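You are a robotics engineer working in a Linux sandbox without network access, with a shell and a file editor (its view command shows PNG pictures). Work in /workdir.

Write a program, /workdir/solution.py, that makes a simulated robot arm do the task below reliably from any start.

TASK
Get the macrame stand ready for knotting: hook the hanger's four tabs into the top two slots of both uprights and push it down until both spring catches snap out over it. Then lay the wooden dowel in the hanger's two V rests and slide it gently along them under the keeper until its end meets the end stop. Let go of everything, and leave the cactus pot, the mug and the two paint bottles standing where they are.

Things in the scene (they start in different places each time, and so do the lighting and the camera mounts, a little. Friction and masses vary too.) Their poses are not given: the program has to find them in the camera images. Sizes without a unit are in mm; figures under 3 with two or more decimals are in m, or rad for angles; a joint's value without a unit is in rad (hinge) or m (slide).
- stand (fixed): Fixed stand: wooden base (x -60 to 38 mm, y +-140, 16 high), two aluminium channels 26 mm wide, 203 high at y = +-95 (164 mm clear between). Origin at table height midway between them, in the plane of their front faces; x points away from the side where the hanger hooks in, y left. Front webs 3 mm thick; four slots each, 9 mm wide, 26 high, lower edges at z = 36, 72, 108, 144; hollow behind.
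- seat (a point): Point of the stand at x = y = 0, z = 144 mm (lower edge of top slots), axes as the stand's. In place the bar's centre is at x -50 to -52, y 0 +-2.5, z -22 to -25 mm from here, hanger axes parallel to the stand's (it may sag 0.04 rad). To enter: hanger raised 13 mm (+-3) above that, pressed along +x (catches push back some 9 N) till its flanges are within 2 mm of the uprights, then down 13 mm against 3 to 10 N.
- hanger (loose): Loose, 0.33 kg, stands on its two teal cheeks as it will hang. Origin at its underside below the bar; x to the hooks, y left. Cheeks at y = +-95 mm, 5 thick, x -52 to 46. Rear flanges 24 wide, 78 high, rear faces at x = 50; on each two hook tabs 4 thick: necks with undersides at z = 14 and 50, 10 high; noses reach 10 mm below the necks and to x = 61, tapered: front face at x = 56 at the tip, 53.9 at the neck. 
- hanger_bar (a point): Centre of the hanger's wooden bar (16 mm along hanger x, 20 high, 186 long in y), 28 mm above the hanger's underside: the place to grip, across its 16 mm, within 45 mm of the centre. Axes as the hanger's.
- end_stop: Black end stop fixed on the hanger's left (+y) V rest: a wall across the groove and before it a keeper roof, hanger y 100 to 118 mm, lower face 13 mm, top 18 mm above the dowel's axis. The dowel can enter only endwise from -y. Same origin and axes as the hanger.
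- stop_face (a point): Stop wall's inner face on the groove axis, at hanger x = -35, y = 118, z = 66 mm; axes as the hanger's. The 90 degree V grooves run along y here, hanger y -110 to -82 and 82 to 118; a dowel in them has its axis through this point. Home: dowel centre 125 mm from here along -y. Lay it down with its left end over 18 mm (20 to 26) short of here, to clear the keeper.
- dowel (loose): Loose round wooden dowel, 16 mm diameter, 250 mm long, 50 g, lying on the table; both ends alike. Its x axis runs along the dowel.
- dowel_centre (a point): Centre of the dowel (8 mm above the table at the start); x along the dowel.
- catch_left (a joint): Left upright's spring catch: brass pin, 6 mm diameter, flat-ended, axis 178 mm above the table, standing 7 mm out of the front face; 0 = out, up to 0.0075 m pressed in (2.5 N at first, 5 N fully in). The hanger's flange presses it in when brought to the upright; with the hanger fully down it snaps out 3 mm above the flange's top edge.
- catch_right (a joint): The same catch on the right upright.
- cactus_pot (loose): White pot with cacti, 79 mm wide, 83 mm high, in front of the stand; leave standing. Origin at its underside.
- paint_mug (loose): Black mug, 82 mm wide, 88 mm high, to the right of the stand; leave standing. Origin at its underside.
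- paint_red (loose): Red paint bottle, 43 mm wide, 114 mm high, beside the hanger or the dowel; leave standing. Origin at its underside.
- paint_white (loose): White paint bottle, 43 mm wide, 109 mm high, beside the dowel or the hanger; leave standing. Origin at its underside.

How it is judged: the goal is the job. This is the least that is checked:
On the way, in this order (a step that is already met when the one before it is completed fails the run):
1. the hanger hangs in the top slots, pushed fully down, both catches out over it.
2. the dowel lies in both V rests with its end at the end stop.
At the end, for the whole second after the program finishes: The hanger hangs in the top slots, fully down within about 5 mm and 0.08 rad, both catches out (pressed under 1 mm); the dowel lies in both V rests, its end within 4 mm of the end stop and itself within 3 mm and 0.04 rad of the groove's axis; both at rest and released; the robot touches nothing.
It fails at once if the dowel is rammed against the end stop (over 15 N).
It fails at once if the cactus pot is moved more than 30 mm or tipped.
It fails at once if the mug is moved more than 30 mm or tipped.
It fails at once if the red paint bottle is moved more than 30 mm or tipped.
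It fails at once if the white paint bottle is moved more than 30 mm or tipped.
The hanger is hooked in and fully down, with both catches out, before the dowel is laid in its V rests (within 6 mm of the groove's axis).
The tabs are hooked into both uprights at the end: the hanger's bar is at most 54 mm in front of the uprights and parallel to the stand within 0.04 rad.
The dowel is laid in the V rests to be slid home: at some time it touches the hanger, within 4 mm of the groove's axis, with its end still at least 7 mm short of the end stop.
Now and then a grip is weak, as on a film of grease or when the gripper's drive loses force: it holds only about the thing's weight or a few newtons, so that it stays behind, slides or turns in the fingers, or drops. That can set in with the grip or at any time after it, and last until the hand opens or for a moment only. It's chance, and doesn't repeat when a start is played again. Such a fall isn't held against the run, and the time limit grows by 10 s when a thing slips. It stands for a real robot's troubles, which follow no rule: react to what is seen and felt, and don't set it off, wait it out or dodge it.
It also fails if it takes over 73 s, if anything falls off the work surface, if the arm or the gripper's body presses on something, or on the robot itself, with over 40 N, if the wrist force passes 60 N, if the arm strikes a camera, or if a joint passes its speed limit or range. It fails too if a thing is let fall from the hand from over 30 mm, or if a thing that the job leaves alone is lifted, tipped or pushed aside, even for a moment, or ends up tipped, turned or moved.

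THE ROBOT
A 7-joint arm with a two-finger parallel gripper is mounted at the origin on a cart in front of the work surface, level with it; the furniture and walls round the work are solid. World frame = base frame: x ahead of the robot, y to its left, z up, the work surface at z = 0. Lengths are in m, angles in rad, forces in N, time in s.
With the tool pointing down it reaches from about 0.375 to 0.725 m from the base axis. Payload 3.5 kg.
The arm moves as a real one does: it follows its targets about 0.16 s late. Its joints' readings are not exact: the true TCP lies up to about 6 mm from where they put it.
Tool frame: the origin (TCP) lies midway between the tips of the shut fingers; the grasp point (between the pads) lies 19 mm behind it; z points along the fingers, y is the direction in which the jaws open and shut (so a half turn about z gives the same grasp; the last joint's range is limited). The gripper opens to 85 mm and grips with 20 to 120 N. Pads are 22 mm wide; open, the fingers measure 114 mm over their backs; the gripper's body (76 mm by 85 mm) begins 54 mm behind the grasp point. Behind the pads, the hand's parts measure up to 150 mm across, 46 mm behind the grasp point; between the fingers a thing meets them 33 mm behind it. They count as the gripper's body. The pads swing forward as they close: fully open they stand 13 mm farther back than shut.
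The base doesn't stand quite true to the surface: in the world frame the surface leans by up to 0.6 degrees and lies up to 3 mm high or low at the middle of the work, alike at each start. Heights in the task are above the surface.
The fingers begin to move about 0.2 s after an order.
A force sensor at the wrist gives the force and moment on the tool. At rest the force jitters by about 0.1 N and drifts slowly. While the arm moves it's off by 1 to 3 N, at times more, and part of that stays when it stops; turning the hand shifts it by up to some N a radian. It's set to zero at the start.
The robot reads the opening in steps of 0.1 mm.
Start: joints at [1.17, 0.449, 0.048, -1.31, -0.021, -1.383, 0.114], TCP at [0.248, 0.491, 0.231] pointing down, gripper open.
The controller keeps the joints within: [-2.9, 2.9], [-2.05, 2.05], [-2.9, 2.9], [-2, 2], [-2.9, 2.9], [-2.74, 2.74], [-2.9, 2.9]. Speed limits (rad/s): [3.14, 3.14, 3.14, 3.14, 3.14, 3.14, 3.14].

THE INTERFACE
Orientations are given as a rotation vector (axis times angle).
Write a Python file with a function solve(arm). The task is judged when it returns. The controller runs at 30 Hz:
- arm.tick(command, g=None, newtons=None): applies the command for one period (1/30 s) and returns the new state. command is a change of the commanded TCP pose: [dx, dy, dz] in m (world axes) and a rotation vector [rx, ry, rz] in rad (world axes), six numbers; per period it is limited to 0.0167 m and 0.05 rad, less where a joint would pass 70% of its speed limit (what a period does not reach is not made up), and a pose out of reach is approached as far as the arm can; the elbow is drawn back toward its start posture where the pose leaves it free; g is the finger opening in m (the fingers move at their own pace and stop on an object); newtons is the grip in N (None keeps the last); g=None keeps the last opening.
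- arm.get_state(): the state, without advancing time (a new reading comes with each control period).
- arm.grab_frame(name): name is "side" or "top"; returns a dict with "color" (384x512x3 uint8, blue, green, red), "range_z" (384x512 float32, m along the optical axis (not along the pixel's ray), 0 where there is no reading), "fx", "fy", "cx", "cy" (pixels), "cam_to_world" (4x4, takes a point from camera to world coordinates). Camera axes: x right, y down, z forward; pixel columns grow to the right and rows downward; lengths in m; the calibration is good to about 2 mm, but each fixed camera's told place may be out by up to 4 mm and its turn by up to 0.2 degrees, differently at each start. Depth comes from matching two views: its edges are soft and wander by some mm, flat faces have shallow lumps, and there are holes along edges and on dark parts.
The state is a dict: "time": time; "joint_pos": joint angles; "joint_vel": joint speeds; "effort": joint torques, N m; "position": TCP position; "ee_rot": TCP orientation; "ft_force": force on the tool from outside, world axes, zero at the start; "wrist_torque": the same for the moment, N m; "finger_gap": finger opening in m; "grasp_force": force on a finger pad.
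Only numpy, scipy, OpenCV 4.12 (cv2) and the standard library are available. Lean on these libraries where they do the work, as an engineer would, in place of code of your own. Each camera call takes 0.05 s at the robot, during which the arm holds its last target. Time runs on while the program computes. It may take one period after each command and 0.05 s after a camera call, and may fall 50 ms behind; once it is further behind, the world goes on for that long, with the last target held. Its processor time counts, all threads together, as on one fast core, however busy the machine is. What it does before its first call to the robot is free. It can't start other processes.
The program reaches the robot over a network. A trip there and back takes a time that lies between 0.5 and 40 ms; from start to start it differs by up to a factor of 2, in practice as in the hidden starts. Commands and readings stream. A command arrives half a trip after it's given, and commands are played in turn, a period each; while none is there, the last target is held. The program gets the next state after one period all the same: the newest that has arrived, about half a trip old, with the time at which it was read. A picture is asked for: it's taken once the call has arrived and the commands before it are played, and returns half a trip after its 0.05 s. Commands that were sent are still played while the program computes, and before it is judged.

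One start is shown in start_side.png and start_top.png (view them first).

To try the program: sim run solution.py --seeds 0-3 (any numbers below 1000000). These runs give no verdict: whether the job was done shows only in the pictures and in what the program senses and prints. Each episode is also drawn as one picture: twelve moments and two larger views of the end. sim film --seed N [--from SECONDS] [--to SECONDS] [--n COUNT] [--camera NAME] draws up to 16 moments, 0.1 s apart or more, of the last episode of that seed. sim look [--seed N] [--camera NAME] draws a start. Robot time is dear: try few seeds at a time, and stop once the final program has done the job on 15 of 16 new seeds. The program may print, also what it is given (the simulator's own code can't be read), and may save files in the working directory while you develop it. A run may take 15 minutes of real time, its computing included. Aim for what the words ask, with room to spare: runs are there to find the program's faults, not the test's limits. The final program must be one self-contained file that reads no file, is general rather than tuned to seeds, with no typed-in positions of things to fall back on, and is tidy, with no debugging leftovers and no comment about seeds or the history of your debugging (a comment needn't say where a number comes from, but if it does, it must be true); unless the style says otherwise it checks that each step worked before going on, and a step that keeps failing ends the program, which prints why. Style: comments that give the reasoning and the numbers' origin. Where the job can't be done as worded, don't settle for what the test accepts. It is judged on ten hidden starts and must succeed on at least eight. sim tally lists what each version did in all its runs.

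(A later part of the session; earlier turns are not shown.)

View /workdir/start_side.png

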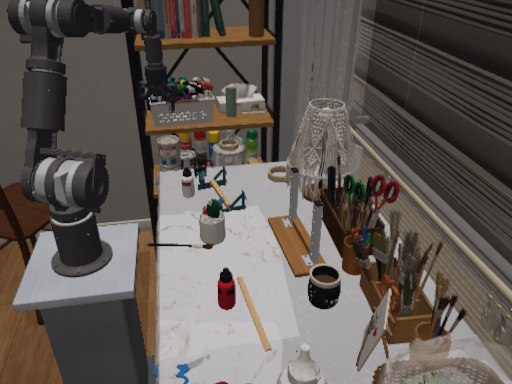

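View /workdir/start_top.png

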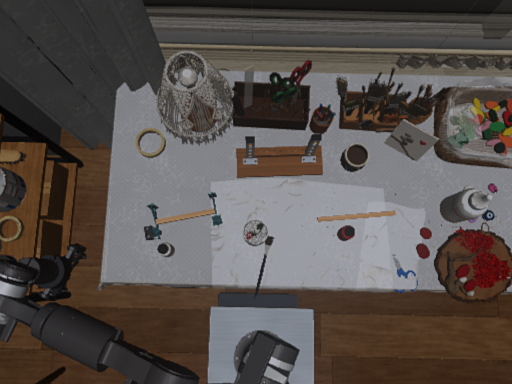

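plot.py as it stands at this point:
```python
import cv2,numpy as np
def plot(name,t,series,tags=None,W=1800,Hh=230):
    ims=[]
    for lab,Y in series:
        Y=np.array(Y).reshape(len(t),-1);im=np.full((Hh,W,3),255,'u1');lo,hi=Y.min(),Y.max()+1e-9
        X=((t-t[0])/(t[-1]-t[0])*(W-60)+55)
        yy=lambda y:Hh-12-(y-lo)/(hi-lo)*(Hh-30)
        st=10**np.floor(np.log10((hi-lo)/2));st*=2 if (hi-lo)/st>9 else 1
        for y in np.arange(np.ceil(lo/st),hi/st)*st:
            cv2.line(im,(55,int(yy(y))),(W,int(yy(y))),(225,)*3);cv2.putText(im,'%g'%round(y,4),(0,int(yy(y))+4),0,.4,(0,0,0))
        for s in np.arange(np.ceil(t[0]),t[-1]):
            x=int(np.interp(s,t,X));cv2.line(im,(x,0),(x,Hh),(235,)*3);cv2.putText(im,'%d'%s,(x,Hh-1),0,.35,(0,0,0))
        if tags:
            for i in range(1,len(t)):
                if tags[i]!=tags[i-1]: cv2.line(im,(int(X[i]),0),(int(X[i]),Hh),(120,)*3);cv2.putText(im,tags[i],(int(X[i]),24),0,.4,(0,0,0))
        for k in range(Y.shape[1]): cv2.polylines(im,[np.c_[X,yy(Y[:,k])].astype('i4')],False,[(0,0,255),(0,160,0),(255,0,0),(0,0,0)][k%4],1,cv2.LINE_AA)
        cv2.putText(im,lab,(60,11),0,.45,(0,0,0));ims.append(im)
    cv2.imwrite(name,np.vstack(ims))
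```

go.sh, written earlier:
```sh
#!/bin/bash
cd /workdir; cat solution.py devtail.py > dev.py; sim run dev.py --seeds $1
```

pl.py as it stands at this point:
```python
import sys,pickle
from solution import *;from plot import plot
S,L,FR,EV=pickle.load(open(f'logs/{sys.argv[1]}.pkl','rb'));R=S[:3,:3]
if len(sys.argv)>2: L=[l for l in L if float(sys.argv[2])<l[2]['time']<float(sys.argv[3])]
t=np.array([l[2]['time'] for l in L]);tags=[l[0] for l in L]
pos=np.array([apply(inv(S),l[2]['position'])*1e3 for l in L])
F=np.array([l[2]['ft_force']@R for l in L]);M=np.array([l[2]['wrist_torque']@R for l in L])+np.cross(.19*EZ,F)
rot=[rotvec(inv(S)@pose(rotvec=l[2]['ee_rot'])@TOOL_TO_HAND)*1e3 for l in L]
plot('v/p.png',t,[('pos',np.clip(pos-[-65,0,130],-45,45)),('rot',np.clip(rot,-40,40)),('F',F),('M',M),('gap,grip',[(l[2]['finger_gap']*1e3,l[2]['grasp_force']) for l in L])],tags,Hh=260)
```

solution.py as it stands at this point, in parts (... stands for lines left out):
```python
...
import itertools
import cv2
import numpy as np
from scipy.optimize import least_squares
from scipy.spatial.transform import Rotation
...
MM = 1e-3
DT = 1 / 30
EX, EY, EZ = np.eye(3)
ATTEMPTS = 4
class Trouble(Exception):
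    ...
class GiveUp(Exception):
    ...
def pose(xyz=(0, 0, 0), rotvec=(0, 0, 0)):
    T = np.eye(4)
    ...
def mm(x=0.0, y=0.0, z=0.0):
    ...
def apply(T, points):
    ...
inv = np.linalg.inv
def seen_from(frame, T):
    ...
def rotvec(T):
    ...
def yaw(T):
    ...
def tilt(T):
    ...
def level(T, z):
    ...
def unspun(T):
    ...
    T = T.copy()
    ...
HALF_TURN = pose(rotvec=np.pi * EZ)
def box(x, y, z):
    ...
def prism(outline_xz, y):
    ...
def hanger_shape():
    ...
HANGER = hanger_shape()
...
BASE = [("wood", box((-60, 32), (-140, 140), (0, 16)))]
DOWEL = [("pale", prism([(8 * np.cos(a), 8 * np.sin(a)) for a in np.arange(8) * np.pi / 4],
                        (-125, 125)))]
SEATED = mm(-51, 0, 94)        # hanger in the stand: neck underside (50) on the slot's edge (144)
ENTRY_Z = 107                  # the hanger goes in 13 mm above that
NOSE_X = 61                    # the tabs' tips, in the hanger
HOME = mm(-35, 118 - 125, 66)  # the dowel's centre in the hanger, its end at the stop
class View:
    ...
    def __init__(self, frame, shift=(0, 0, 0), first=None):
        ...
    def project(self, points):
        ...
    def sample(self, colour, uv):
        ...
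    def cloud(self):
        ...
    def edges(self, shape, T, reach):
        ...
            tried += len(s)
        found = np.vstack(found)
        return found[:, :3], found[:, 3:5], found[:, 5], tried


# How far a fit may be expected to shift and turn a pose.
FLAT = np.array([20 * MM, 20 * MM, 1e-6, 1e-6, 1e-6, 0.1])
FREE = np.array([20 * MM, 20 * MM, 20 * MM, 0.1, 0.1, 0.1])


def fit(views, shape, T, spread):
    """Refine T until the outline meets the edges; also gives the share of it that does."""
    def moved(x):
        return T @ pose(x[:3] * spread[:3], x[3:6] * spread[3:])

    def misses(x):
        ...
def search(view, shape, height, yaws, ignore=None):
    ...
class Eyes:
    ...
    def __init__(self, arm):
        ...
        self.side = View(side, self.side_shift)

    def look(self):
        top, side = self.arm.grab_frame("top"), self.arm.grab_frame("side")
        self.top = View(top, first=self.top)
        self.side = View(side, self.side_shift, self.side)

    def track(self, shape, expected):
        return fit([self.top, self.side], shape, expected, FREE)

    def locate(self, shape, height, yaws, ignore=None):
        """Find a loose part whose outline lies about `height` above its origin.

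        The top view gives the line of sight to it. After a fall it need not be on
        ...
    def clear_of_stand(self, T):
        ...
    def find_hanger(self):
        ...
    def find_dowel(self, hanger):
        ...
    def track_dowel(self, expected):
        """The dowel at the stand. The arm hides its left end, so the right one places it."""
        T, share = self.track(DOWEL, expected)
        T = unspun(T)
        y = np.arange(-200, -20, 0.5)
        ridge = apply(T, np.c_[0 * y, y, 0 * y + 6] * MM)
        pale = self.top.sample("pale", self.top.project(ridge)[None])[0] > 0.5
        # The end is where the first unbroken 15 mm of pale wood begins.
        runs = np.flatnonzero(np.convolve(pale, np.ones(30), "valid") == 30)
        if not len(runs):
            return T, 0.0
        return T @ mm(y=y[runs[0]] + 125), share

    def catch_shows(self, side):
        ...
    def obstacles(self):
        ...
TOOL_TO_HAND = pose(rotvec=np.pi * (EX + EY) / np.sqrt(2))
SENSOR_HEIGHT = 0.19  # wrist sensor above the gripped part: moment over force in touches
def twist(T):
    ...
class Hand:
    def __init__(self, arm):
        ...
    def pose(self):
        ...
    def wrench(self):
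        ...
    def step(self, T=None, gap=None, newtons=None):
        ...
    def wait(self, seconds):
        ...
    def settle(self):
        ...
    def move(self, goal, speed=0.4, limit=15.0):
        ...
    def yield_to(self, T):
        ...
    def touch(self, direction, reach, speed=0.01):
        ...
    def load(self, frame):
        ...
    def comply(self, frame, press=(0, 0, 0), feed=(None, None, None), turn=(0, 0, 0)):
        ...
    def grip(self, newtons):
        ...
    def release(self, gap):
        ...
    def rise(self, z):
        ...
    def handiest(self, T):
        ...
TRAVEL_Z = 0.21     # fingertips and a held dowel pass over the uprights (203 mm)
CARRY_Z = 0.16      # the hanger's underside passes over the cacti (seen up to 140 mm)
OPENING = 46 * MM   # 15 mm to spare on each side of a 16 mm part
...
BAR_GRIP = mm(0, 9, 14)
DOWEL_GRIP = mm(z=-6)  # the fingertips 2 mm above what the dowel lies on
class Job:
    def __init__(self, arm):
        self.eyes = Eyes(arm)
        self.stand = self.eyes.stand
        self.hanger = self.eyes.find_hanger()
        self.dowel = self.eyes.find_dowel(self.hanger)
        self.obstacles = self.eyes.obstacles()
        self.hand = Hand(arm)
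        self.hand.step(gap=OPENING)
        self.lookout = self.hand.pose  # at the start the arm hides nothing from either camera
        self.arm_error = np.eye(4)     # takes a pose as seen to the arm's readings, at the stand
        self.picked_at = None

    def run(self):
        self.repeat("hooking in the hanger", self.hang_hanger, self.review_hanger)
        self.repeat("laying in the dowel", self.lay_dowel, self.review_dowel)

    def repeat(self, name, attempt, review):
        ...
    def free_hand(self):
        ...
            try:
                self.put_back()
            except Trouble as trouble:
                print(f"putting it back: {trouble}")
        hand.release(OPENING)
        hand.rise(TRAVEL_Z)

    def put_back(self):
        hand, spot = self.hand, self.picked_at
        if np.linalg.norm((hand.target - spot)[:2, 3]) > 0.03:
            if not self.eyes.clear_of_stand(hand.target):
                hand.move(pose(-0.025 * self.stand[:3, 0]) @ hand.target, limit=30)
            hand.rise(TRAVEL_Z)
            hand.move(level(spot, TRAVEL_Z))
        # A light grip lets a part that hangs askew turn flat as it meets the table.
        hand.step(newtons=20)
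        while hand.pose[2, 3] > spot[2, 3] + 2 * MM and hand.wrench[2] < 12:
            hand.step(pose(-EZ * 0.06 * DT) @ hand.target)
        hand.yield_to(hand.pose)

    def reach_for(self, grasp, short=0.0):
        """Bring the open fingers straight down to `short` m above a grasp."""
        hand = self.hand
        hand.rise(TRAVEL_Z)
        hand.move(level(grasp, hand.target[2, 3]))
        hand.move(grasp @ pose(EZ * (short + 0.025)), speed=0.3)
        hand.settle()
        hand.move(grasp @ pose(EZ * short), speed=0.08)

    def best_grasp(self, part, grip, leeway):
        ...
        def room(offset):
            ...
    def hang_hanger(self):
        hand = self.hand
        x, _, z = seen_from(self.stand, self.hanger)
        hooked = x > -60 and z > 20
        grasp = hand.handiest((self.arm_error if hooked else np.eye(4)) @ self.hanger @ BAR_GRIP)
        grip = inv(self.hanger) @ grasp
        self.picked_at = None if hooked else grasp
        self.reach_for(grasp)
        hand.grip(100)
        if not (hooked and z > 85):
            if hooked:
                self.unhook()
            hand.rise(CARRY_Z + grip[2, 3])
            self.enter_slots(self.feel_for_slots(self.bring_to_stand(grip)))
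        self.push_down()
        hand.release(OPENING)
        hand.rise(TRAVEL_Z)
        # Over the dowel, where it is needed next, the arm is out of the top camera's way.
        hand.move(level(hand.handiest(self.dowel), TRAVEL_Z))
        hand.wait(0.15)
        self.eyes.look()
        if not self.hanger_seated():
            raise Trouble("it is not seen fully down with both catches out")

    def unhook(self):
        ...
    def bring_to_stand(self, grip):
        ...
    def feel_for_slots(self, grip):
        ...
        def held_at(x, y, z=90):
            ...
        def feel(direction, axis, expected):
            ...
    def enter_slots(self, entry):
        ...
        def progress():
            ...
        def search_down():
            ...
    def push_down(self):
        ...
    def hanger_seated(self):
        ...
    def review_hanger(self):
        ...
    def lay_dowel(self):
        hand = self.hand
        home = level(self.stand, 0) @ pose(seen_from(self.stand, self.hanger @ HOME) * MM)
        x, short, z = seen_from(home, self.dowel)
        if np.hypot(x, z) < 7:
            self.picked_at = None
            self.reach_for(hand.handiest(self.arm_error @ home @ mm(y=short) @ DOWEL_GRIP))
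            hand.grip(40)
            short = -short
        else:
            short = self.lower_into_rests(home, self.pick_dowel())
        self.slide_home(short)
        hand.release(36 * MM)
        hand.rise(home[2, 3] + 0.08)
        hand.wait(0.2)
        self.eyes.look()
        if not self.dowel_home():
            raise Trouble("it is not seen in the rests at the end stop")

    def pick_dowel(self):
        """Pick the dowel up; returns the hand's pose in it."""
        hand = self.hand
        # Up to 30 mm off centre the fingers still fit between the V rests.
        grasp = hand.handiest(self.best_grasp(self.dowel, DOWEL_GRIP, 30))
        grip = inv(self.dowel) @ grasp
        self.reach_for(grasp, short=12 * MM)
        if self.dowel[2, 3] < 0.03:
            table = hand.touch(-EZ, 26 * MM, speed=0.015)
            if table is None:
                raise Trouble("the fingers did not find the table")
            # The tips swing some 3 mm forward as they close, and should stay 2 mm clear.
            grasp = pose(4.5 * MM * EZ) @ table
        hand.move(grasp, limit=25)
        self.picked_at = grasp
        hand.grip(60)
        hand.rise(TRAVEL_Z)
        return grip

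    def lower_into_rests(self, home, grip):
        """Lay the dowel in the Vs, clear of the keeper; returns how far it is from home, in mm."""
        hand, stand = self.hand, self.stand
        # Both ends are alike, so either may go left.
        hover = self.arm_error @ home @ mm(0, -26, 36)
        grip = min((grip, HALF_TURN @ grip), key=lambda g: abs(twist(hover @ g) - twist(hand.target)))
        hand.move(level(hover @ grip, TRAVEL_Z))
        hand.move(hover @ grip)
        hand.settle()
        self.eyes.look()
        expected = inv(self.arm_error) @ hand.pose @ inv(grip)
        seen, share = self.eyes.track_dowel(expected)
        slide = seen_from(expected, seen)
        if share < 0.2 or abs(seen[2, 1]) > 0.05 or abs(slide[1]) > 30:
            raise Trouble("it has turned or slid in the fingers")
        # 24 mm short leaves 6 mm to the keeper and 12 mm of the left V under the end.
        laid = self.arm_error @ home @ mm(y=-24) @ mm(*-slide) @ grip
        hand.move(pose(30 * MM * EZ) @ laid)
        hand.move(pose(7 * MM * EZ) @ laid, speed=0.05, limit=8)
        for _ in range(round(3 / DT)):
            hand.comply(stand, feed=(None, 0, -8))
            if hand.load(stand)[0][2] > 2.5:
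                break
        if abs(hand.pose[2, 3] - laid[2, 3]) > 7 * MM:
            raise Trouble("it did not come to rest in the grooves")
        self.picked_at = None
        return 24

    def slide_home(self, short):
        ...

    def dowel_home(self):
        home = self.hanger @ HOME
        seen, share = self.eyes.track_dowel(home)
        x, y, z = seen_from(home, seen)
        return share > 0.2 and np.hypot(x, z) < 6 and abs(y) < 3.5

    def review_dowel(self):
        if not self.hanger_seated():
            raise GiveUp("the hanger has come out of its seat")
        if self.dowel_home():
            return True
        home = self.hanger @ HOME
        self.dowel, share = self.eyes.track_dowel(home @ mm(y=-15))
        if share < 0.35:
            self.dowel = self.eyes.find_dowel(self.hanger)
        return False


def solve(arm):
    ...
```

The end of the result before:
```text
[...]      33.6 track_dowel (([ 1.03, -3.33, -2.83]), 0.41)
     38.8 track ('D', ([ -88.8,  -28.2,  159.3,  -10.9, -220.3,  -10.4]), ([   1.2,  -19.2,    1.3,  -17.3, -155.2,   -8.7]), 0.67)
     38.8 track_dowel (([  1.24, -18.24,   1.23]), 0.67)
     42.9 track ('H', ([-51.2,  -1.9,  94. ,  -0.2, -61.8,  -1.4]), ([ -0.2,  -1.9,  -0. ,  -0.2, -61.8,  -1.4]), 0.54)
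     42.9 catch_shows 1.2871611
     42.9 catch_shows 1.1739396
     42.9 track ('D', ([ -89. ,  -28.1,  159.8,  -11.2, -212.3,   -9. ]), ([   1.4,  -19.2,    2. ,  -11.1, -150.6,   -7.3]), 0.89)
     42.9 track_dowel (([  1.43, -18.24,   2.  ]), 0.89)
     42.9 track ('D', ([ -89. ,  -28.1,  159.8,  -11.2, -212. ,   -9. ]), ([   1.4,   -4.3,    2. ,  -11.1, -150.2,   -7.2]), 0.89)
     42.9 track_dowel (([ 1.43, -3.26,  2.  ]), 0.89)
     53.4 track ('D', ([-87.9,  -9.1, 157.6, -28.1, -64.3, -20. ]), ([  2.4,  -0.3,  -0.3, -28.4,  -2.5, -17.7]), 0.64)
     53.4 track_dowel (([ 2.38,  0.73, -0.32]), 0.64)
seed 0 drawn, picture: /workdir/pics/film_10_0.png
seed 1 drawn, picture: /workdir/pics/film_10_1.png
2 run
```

```bash
cd /workdir; python3 pl.py 3d403f 10 55; cp v/p.png v/p1.png; python3 pl.py 5b2580 8 42; cat > fr.py <<'E'
import sys,pickle,cv2,numpy as np
S,L,FR,EV=pickle.load(open(f'logs/{sys.argv[1]}.pkl','rb'))
rows=[]
for n,sl in (('top',np.s_[105:235,205:355]),('side',np.s_[130:290,210:360])):
    F=[f for f in FR if f[1]==n and float(sys.argv[2])<f[0]<float(sys.argv[3])]
    rows.append(np.hstack([cv2.putText(cv2.resize(f[2]['color'][sl],None,fx=3.2,fy=3.2,interpolation=cv2.INTER_CUBIC),'%.1f'%f[0],(5,20),0,.7,(0,255,255)) for f in F]))
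cv2.imwrite('v/o.png',np.vstack(rows))
E
python3 fr.py 5b2580 20 70
```

View /workdir/v/p.png

View /workdir/v/p1.png

View /workdir/v/o.png

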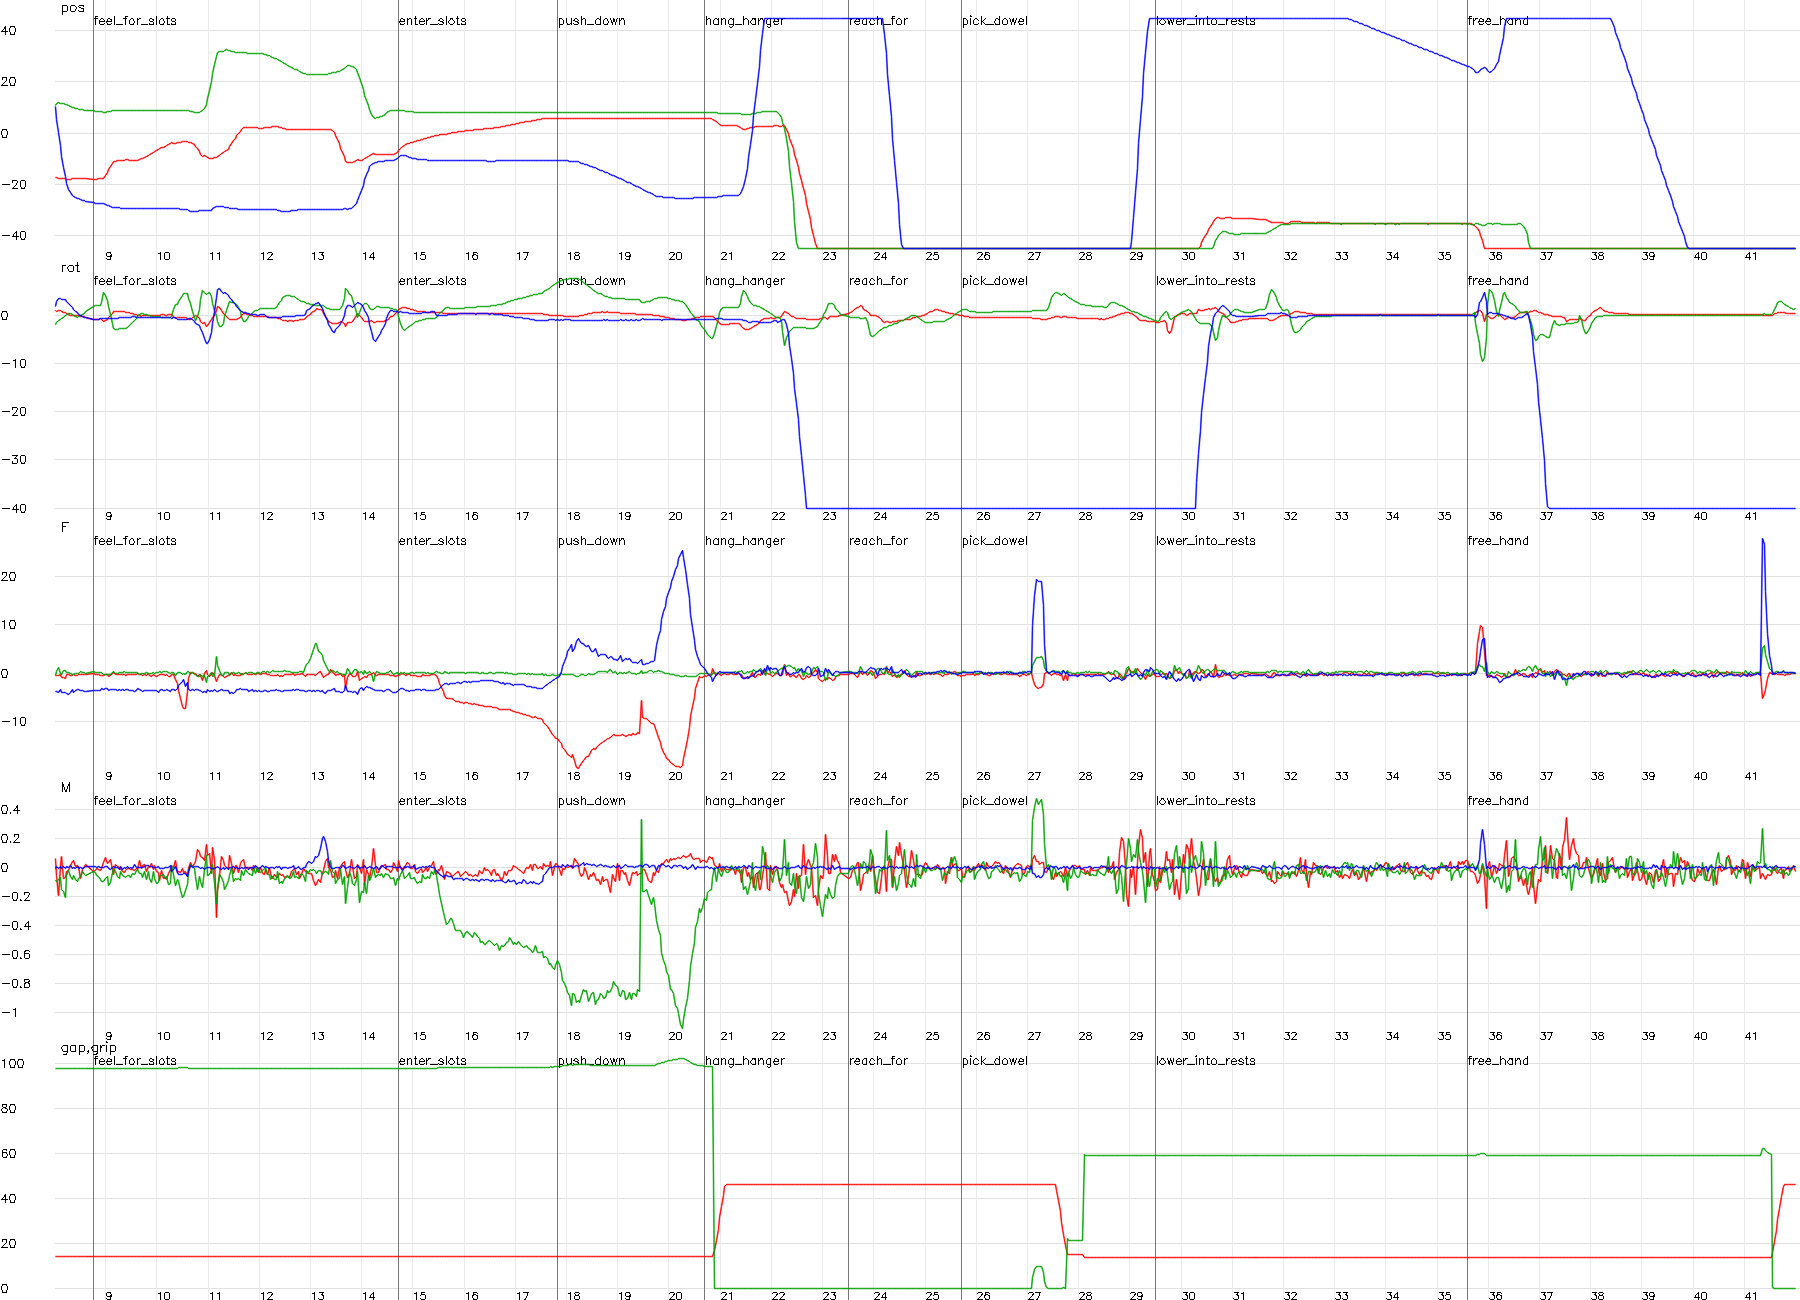

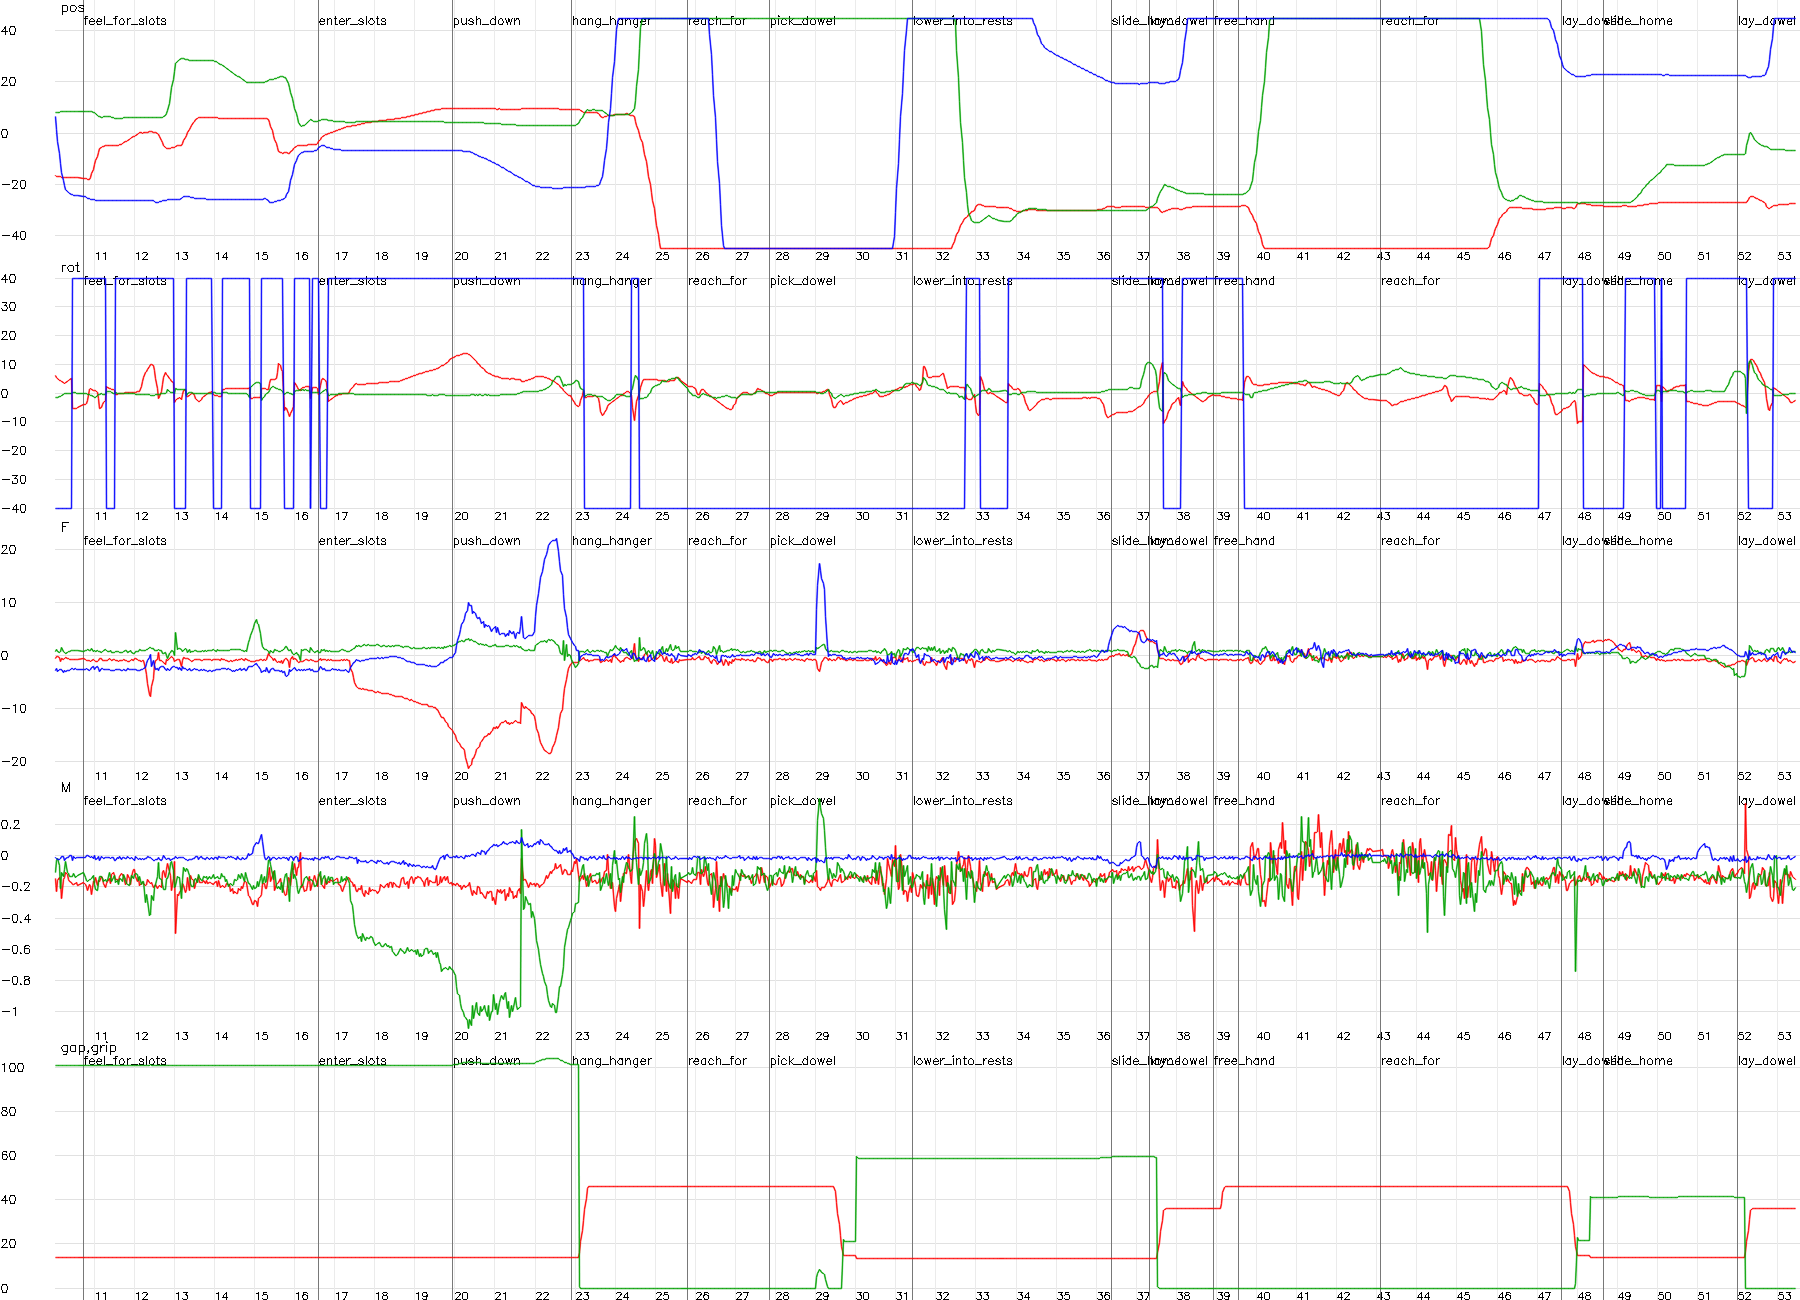

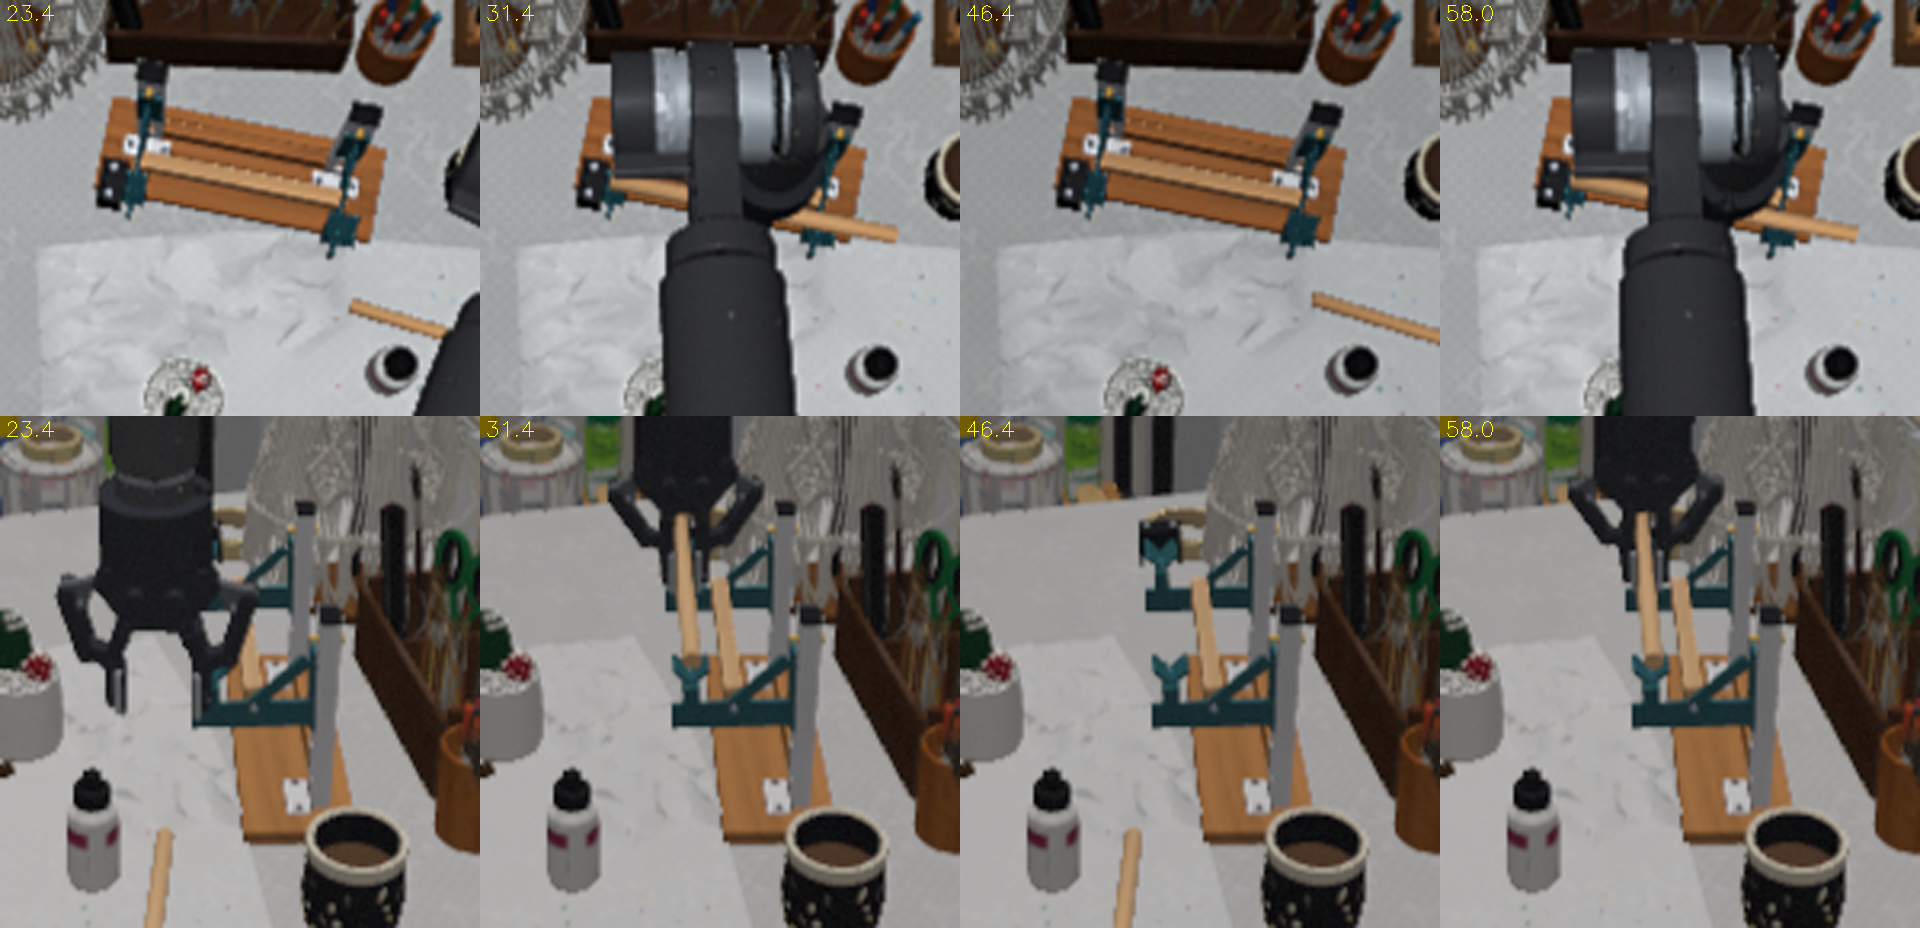

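```bash
cd /workdir; cat > pl2.py <<'E'
import sys,pickle
from solution import *;from plot import plot
S,L,FR,EV=pickle.load(open(f'logs/{sys.argv[1]}.pkl','rb'));R=S[:3,:3]
L=[l for l in L if float(sys.argv[2])<l[2]['time']<float(sys.argv[3])]
t=np.array([l[2]['time'] for l in L]);tags=[l[0] for l in L]
pos=np.array([apply(inv(S),l[2]['position'])*1e3 for l in L]);pos-=pos[0]
cmd=np.cumsum([l[1][:3]@R*1e3 for l in L],0)
F=np.array([l[2]['ft_force']@R for l in L]);M=np.array([l[2]['wrist_torque']@R for l in L])+np.cross(.19*EZ,F)
plot('v/p.png',t,[(n,np.c_[cmd[:,i],pos[:,i]]) for i,n in enumerate('xyz')]+[('F',F),('M',M),('gap,grip',[(l[2]['finger_gap']*1e3,l[2]['grasp_force']) for l in L])],tags,Hh=200,W=1400)
E
python3 pl2.py 3d403f 35 37.9; cp v/p.png v/p1.png;python3 pl2.py 3d403f 47.7 52.6
```

View /workdir/v/p1.png

View /workdir/v/p.png

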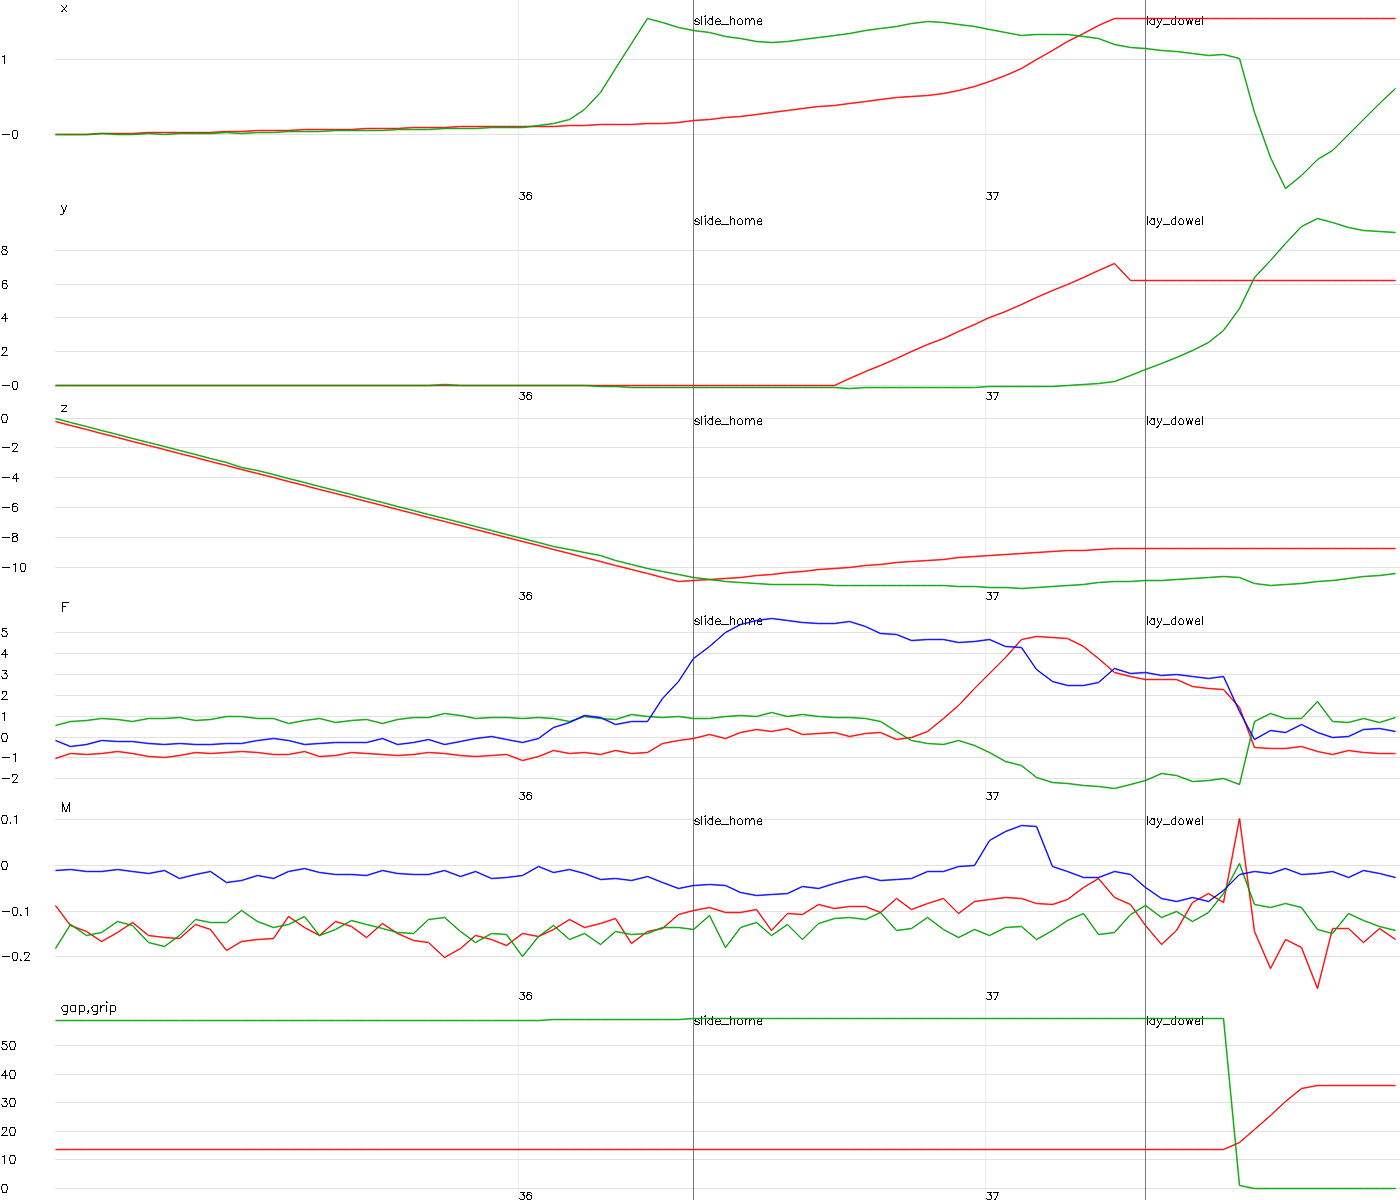

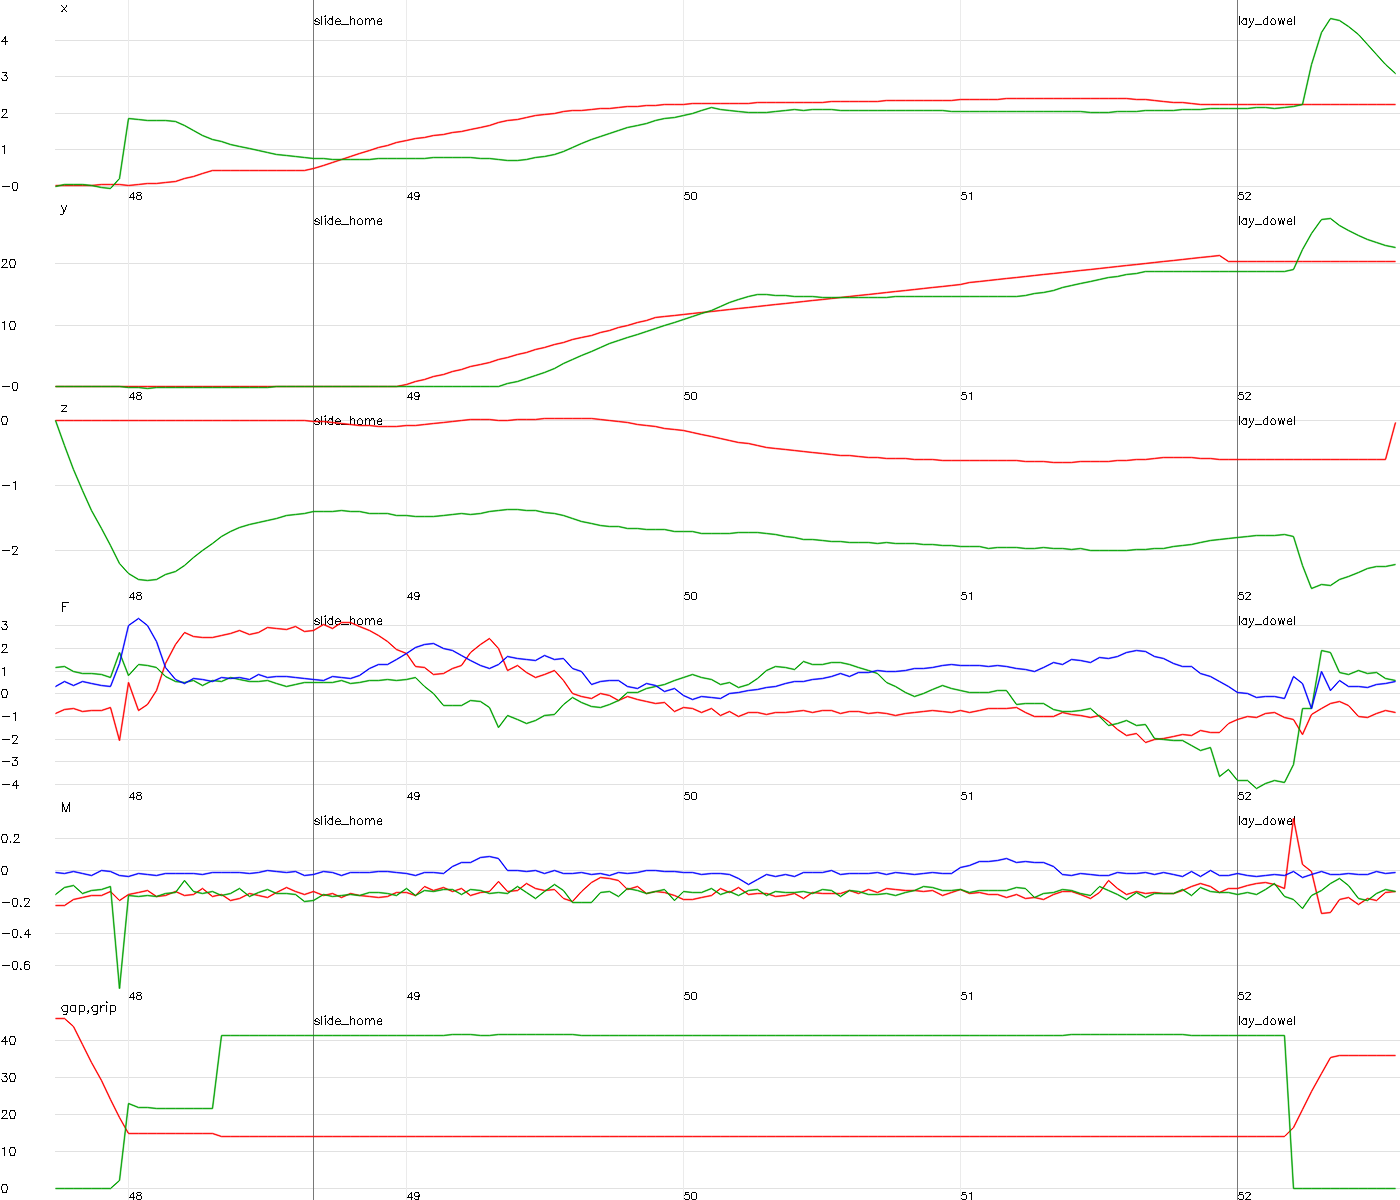

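```bash
cd /workdir; cat > ed.py <<'E'
def rep(*pairs):
    s=open('/workdir/solution.py').read()
    for a,b in zip(pairs[::2],pairs[1::2]):
        if isinstance(a,tuple):
            i=s.index(a[0]);j=s.index(a[1],i);s=s[:i]+b+s[j:]
        else:
            assert s.count(a)==1,(s.count(a),a);s=s.replace(a,b)
    open('/workdir/solution.py','w').write(s)
E
python3 - <<'E'
from ed import rep
rep('''0.1, 0.1, 0.1])
''','''0.1, 0.1, 0.1])
AT_HEIGHT = np.array([20 * MM, 20 * MM, 1e-6, 0.1, 1e-6, 0.1])
''',
'''    def track(self, shape, expected):
        return fit([self.top, self.side], shape, expected, FREE)''','''    def track(self, shape, expected, spread=FREE):
        return fit([self.top, self.side], shape, expected, spread)''',
'''        """The dowel at the stand. The arm hides its left end, so the right one places it."""
        T, share = self.track(DOWEL, expected)
''','''        """The dowel at the stand. The arm hides its left end, so the right one places it.

        It points at the side camera there, which leaves its height all but unseen.
        """
        T, share = self.track(DOWEL, expected, AT_HEIGHT)
''',
('    def put_back(self):','    def reach_for'),'''    def put_back(self):
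        hand, spot = self.hand, self.picked_at
        if np.linalg.norm((hand.target - spot)[:2, 3]) > 0.03:
            if self.hanger_held and not self.eyes.clear_of_stand(hand.target):
                hand.move(pose(-0.025 * self.stand[:3, 0]) @ hand.target, limit=30)
            hand.rise(TRAVEL_Z)
            hand.move(level(spot, TRAVEL_Z))
        # It may hang askew and meet the table early; pressing on turns it flat.
        while (height := hand.target[2, 3] - spot[2, 3]) > 2 * MM and hand.wrench[2] < 15:
            fast = height > 0.04 and hand.wrench[2] < 3
            hand.step(pose(-EZ * (0.12 if fast else 0.03) * DT) @ hand.target)
        hand.wait(0.1)

''',
'''        self.picked_at = None

    def run''','''        self.picked_at = None          # where the held part can be put back, if it should be
        self.hanger_held = True

    def run''',
'''        self.repeat("laying''','''        self.hanger_held = False
        self.repeat("laying''',
'hand.grip(40)','hand.grip(25)','hand.grip(60)','hand.grip(25)',
('        if share < 0.2 or abs(seen[2, 1])','    def review_dowel'),'''        slope = abs(seen[2, 1])
        if share < 0.2 or slope > 0.25 or abs(slide[1]) > 30:
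            raise Trouble("it has turned or slid in the fingers")
        # 24 mm short leaves 6 mm to the keeper and 12 mm of the left V under the end.
        laid = self.arm_error @ home @ mm(y=-24) @ mm(*-slide) @ grip
        hand.move(pose(30 * MM * EZ) @ laid)
        hand.move(pose((7 + 110 * slope) * MM * EZ) @ laid, speed=0.06, limit=8)
        # If one end lands first, some 2 N there turns the dowel level in the light grip.
        for _ in range(round(7 / DT)):
            hand.comply(stand, feed=(None, 0, -8))
            height = (hand.pose[2, 3] - laid[2, 3]) / MM
            if hand.load(stand)[0][2] > (3.5 if height < 7 else 8) or height < -12:
                break
        if not -12 <= height < 7:
            raise Trouble("it did not come to rest in the grooves")
        self.picked_at = None
        return 24

    def slide_home(self, short):
        """Slide about `short` mm along the grooves, resting lightly, until the stop pushes back."""
        hand, stand = self.hand, self.stand
        start = seen_from(stand, hand.pose)[1]
        for _ in range(round(1 / DT)):
            hand.comply(stand, press=(0, 0, -0.5), feed=(None, 0, None))
            if hand.load(stand)[0][2] < 2.5:
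                break
        # Sideways the arm gives about 1 mm a newton, so at 8 mm/s the force rises slowly.
        # Friction in the Vs can match what presses the dowel into them; the stop is beyond that.
        for _ in range(round((short + 15) / 8 / DT)):
            hand.comply(stand, press=(0, 0, -1), feed=(None, 8, None))
            across, along, up = hand.load(stand)[0]
            travel = seen_from(stand, hand.pose)[1] - start
            if -along > min(3.5 + np.hypot(across, up), 8) or travel > short + 8:
                break
        # Let the push die down, or the arm would spring forward as the fingers open.
        hand.yield_to(hand.pose)
        for _ in range(round(1 / DT)):
            hand.comply(stand, press=(0, 0, -0.5))
            if -hand.load(stand)[0][1] < 3:
                break

    def dowel_home(self):
        home = self.hanger @ HOME
        seen, share = self.eyes.track_dowel(unspun(home))
        x, y, _ = seen_from(home, seen)
        return share > 0.35 and abs(x) < 5 and abs(y) < 3.5 and abs(seen[2, 1]) < 0.08

''',
'''track_dowel(home @ mm(y=-15))
        if share < 0.35:''','''track_dowel(unspun(home) @ mm(y=-15))
        if share < 0.6:''')
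E
./go.sh 0-3
```

```text
seed 0: ran (42.53 s, 0.44 s of it while the program computed)
  peaks (forces smoothed over 0.04 s; joint_speed as a share of its limit): {'wrist_N': 31.34, 'joint_speed': 0.47}
  printed:
    done: the hanger is hooked in and the dowel is at its stop
    LOG 5b2580
      0.0 locate (([443.8, 292.7,   0. ,   0. ,  -0. , 228.6]), 0.62)
      0.0 locate (([ 450.8, -255.4,    8. ,   -0. ,   -0. , 2839.4]), 0.99)
      8.3 track ('H', ([-72.7,  -0.2,  93.1,  -5. , -24.3,  -8.8]), ([ 10.2,  -0.1,   3.7,  -4.6, -25. ,  -8.4]), 0.41)
     10.2 touch [-68.74   8.65 100.55]
     12.8 touch [-63.46  23.05 100.19]
     23.0 track ('H', ([-49.1,  -1.2,  95.1,   0.1, -61.9,  -0.6]), ([  1.9,  -1.2,   1.1,   0.1, -61.9,  -0.6]), 0.5)
     23.0 catch_shows 2.037333
     23.0 catch_shows 2.0704138
     23.0 best_grasp [ 0.  5. -6.]
     26.8 touch [-141.75 -261.26   -4.98]
     31.1 track ('D', ([-90.6, -32.6, 194.6, -99.4,   0.7, -28.6]), ([ -2.3,   1.9,  -0. , -98.7,  -0. , -28.6]), 0.52)
     31.1 track_dowel (([-2.29,  1.93, -0.  ]), 0.52)
     41.1 track ('D', ([-88.2,  -8.3, 158.8, -40.7,   0. , -22.9]), ([ -0.1,  -0. ,  -0. , -40.8,  -0. , -22.3]), 0.57)
     41.1 track_dowel (([-0.08,  0.46, -0.02]), 0.57)
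seed 1: ran (44.32 s, 0.47 s of it while the program computed)
  peaks (forces smoothed over 0.04 s; joint_speed as a share of its limit): {'wrist_N': 27.45, 'joint_speed': 0.34}
  printed:
    done: the hanger is hooked in and the dowel is at its stop
    LOG 3d403f
      0.0 locate (([ 419. , -274.4,   -0. ,   -0. ,   -0. , -441.3]), 0.63)
      0.0 locate (([440.8, 292.3,   8. ,  -0. ,  -0. , 241.5]), 1.0)
     10.7 track ('H', ([-78.3,   2.3,  91.4,   2. , -35. ,   1.1]), ([  4.2,   2.9,   0. ,   1.9, -31.8,   1.2]), 0.38)
     12.5 touch [-64.94   6.19 103.73]
     15.1 touch [-59.4   19.81 104.05]
     25.7 track ('H', ([-50.7,  -1.4,  94.5,   4.1, -64.1,  -0.7]), ([  0.3,  -1.4,   0.5,   4.1, -64.1,  -0.7]), 0.58)
     25.7 catch_shows 1.5579154
     25.7 catch_shows 1.6086737
     25.7 best_grasp [-0.  0. -6.]
     29.1 touch [-144.19  299.58   -1.41]
     33.6 track ('D', ([-90. , -36.6, 193.3,   0.5,   1. ,  -2.1]), ([-0.2, -2.7,  0. ,  0.1,  0. , -3.4]), 0.49)
     33.6 track_dowel (([-0.25, -2.69,  0.  ]), 0.49)
     42.9 track ('D', ([-87.7,  -9.1, 158.1, -31. ,   0.1, -22.5]), ([  2.2,  -0.4,   0. , -35.1,  -0. , -21.8]), 0.62)
     42.9 track_dowel (([ 2.19,  0.57, -0.04]), 0.62)
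seed 2: ran (44.21 s, 0.49 s of it while the program computed)
  peaks (forces smoothed over 0.04 s; joint_speed as a share of its limit): {'wrist_N': 31.22, 'joint_speed': 0.55}
  printed:
    done: the hanger is hooked in and the dowel is at its stop
    LOG 9a869d
      0.0 locate (([451.5, 274.2,   0. ,   0. ,  -0. , 437.3]), 0.59)
      0.0 locate (([ 441. , -271.9,    8. ,    0. ,    0. ,  762.3]), 1.0)
      8.3 track ('H', ([-74.1,   1.2,  93.9,   8.5, -45.8,   3.6]), ([  8.8,   1.3,   4.5,   8.6, -46.4,   4.1]), 0.37)
      9.9 touch [-70.47   7.36  99.75]
     12.6 touch [-65.31  21.59  99.37]
     24.3 track ('H', ([-51.3,  -1.2,  95.9,  13.8, -71.6,   0.6]), ([ -0.3,  -1.2,   1.9,  13.8, -71.6,   0.6]), 0.5)
     24.3 catch_shows 1.6725014
     24.3 catch_shows 1.6656882
     24.3 best_grasp [  0. -15.  -6.]
     28.3 touch [-160.75 -307.47   -5.46]
     32.6 track ('D', ([-91.1, -24.3, 195.9, -83. ,  -0.5, -24.3]), ([ -0.3,  10.3,   0. , -81.7,   0. , -25.3]), 0.55)
     32.6 track_dowel (([-0.31,  9.85,  0.04]), 0.55)
     42.8 track ('D', ([-90.1,  -9.1, 159.2, -58.8,   0.1, -19.3]), ([  0.8,   0.1,   0. , -72.6,   0. , -20.4]), 0.72)
     42.8 track_dowel (([0.79, 0.06, 0.  ]), 0.72)
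seed 3: ran (45.17 s, 0.61 s of it while the program computed)
  peaks (forces smoothed over 0.04 s; joint_speed as a share of its limit): {'wrist_N': 31.38, 'joint_speed': 0.35}
  printed:
    done: the hanger is hooked in and the dowel is at its stop
    LOG d5d1e9
      0.0 locate (([ 421.3,  266.7,    0. ,    0. ,   -0. , -100.8]), 0.63)
      0.0 locate (([ 437.6, -282.1,    8. ,   -0. ,   -0. , 1256. ]), 0.99)
      8.5 track ('H', ([-74. ,  -2.4,  94.6, -12. , -33. ,  -9. ]), ([  8.9,  -2.3,   5. , -11.7, -33.3,  -8.6]), 0.41)
     10.5 touch [-66.57  11.07  98.94]
     13.1 touch [-61.19  25.37  98.85]
     24.1 track ('H', ([-50. ,  -0.6,  95.8,  -3. , -45.8,  -4.4]), ([  1. ,  -0.6,   1.8,  -3. , -45.8,  -4.4]), 0.58)
     24.1 catch_shows 1.7829055
     24.1 catch_shows 1.687963
     24.1 best_grasp [  0. -20.  -6.]
     28.1 touch [-138.08 -270.7    -5.27]
     33.3 track ('D', ([ -91.4,  -39.4,  195.8, -114.1,    2. ,  -29.2]), ([  -2.6,   -6. ,   -0. , -114.4,   -0. ,  -29.7]), 0.54)
     33.3 track_dowel (([-2.59, -5.47, -0.06]), 0.54)
     43.8 track ('D', ([-87.8,  -6.6, 160.2, -58.4,   0.1, -30.6]), ([  0.2,   0.6,   0. , -55.5,  -0. , -26.2]), 0.65)
     43.8 track_dowel (([0.21, 0.12, 0.03]), 0.65)
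seed 0 drawn, picture: /workdir/pics/film_14_0.png
seed 1 drawn, picture: /workdir/pics/film_14_1.png
seed 2 drawn, picture: /workdir/pics/film_14_2.png
seed 3 drawn, picture: /workdir/pics/film_14_3.png
4 run
```

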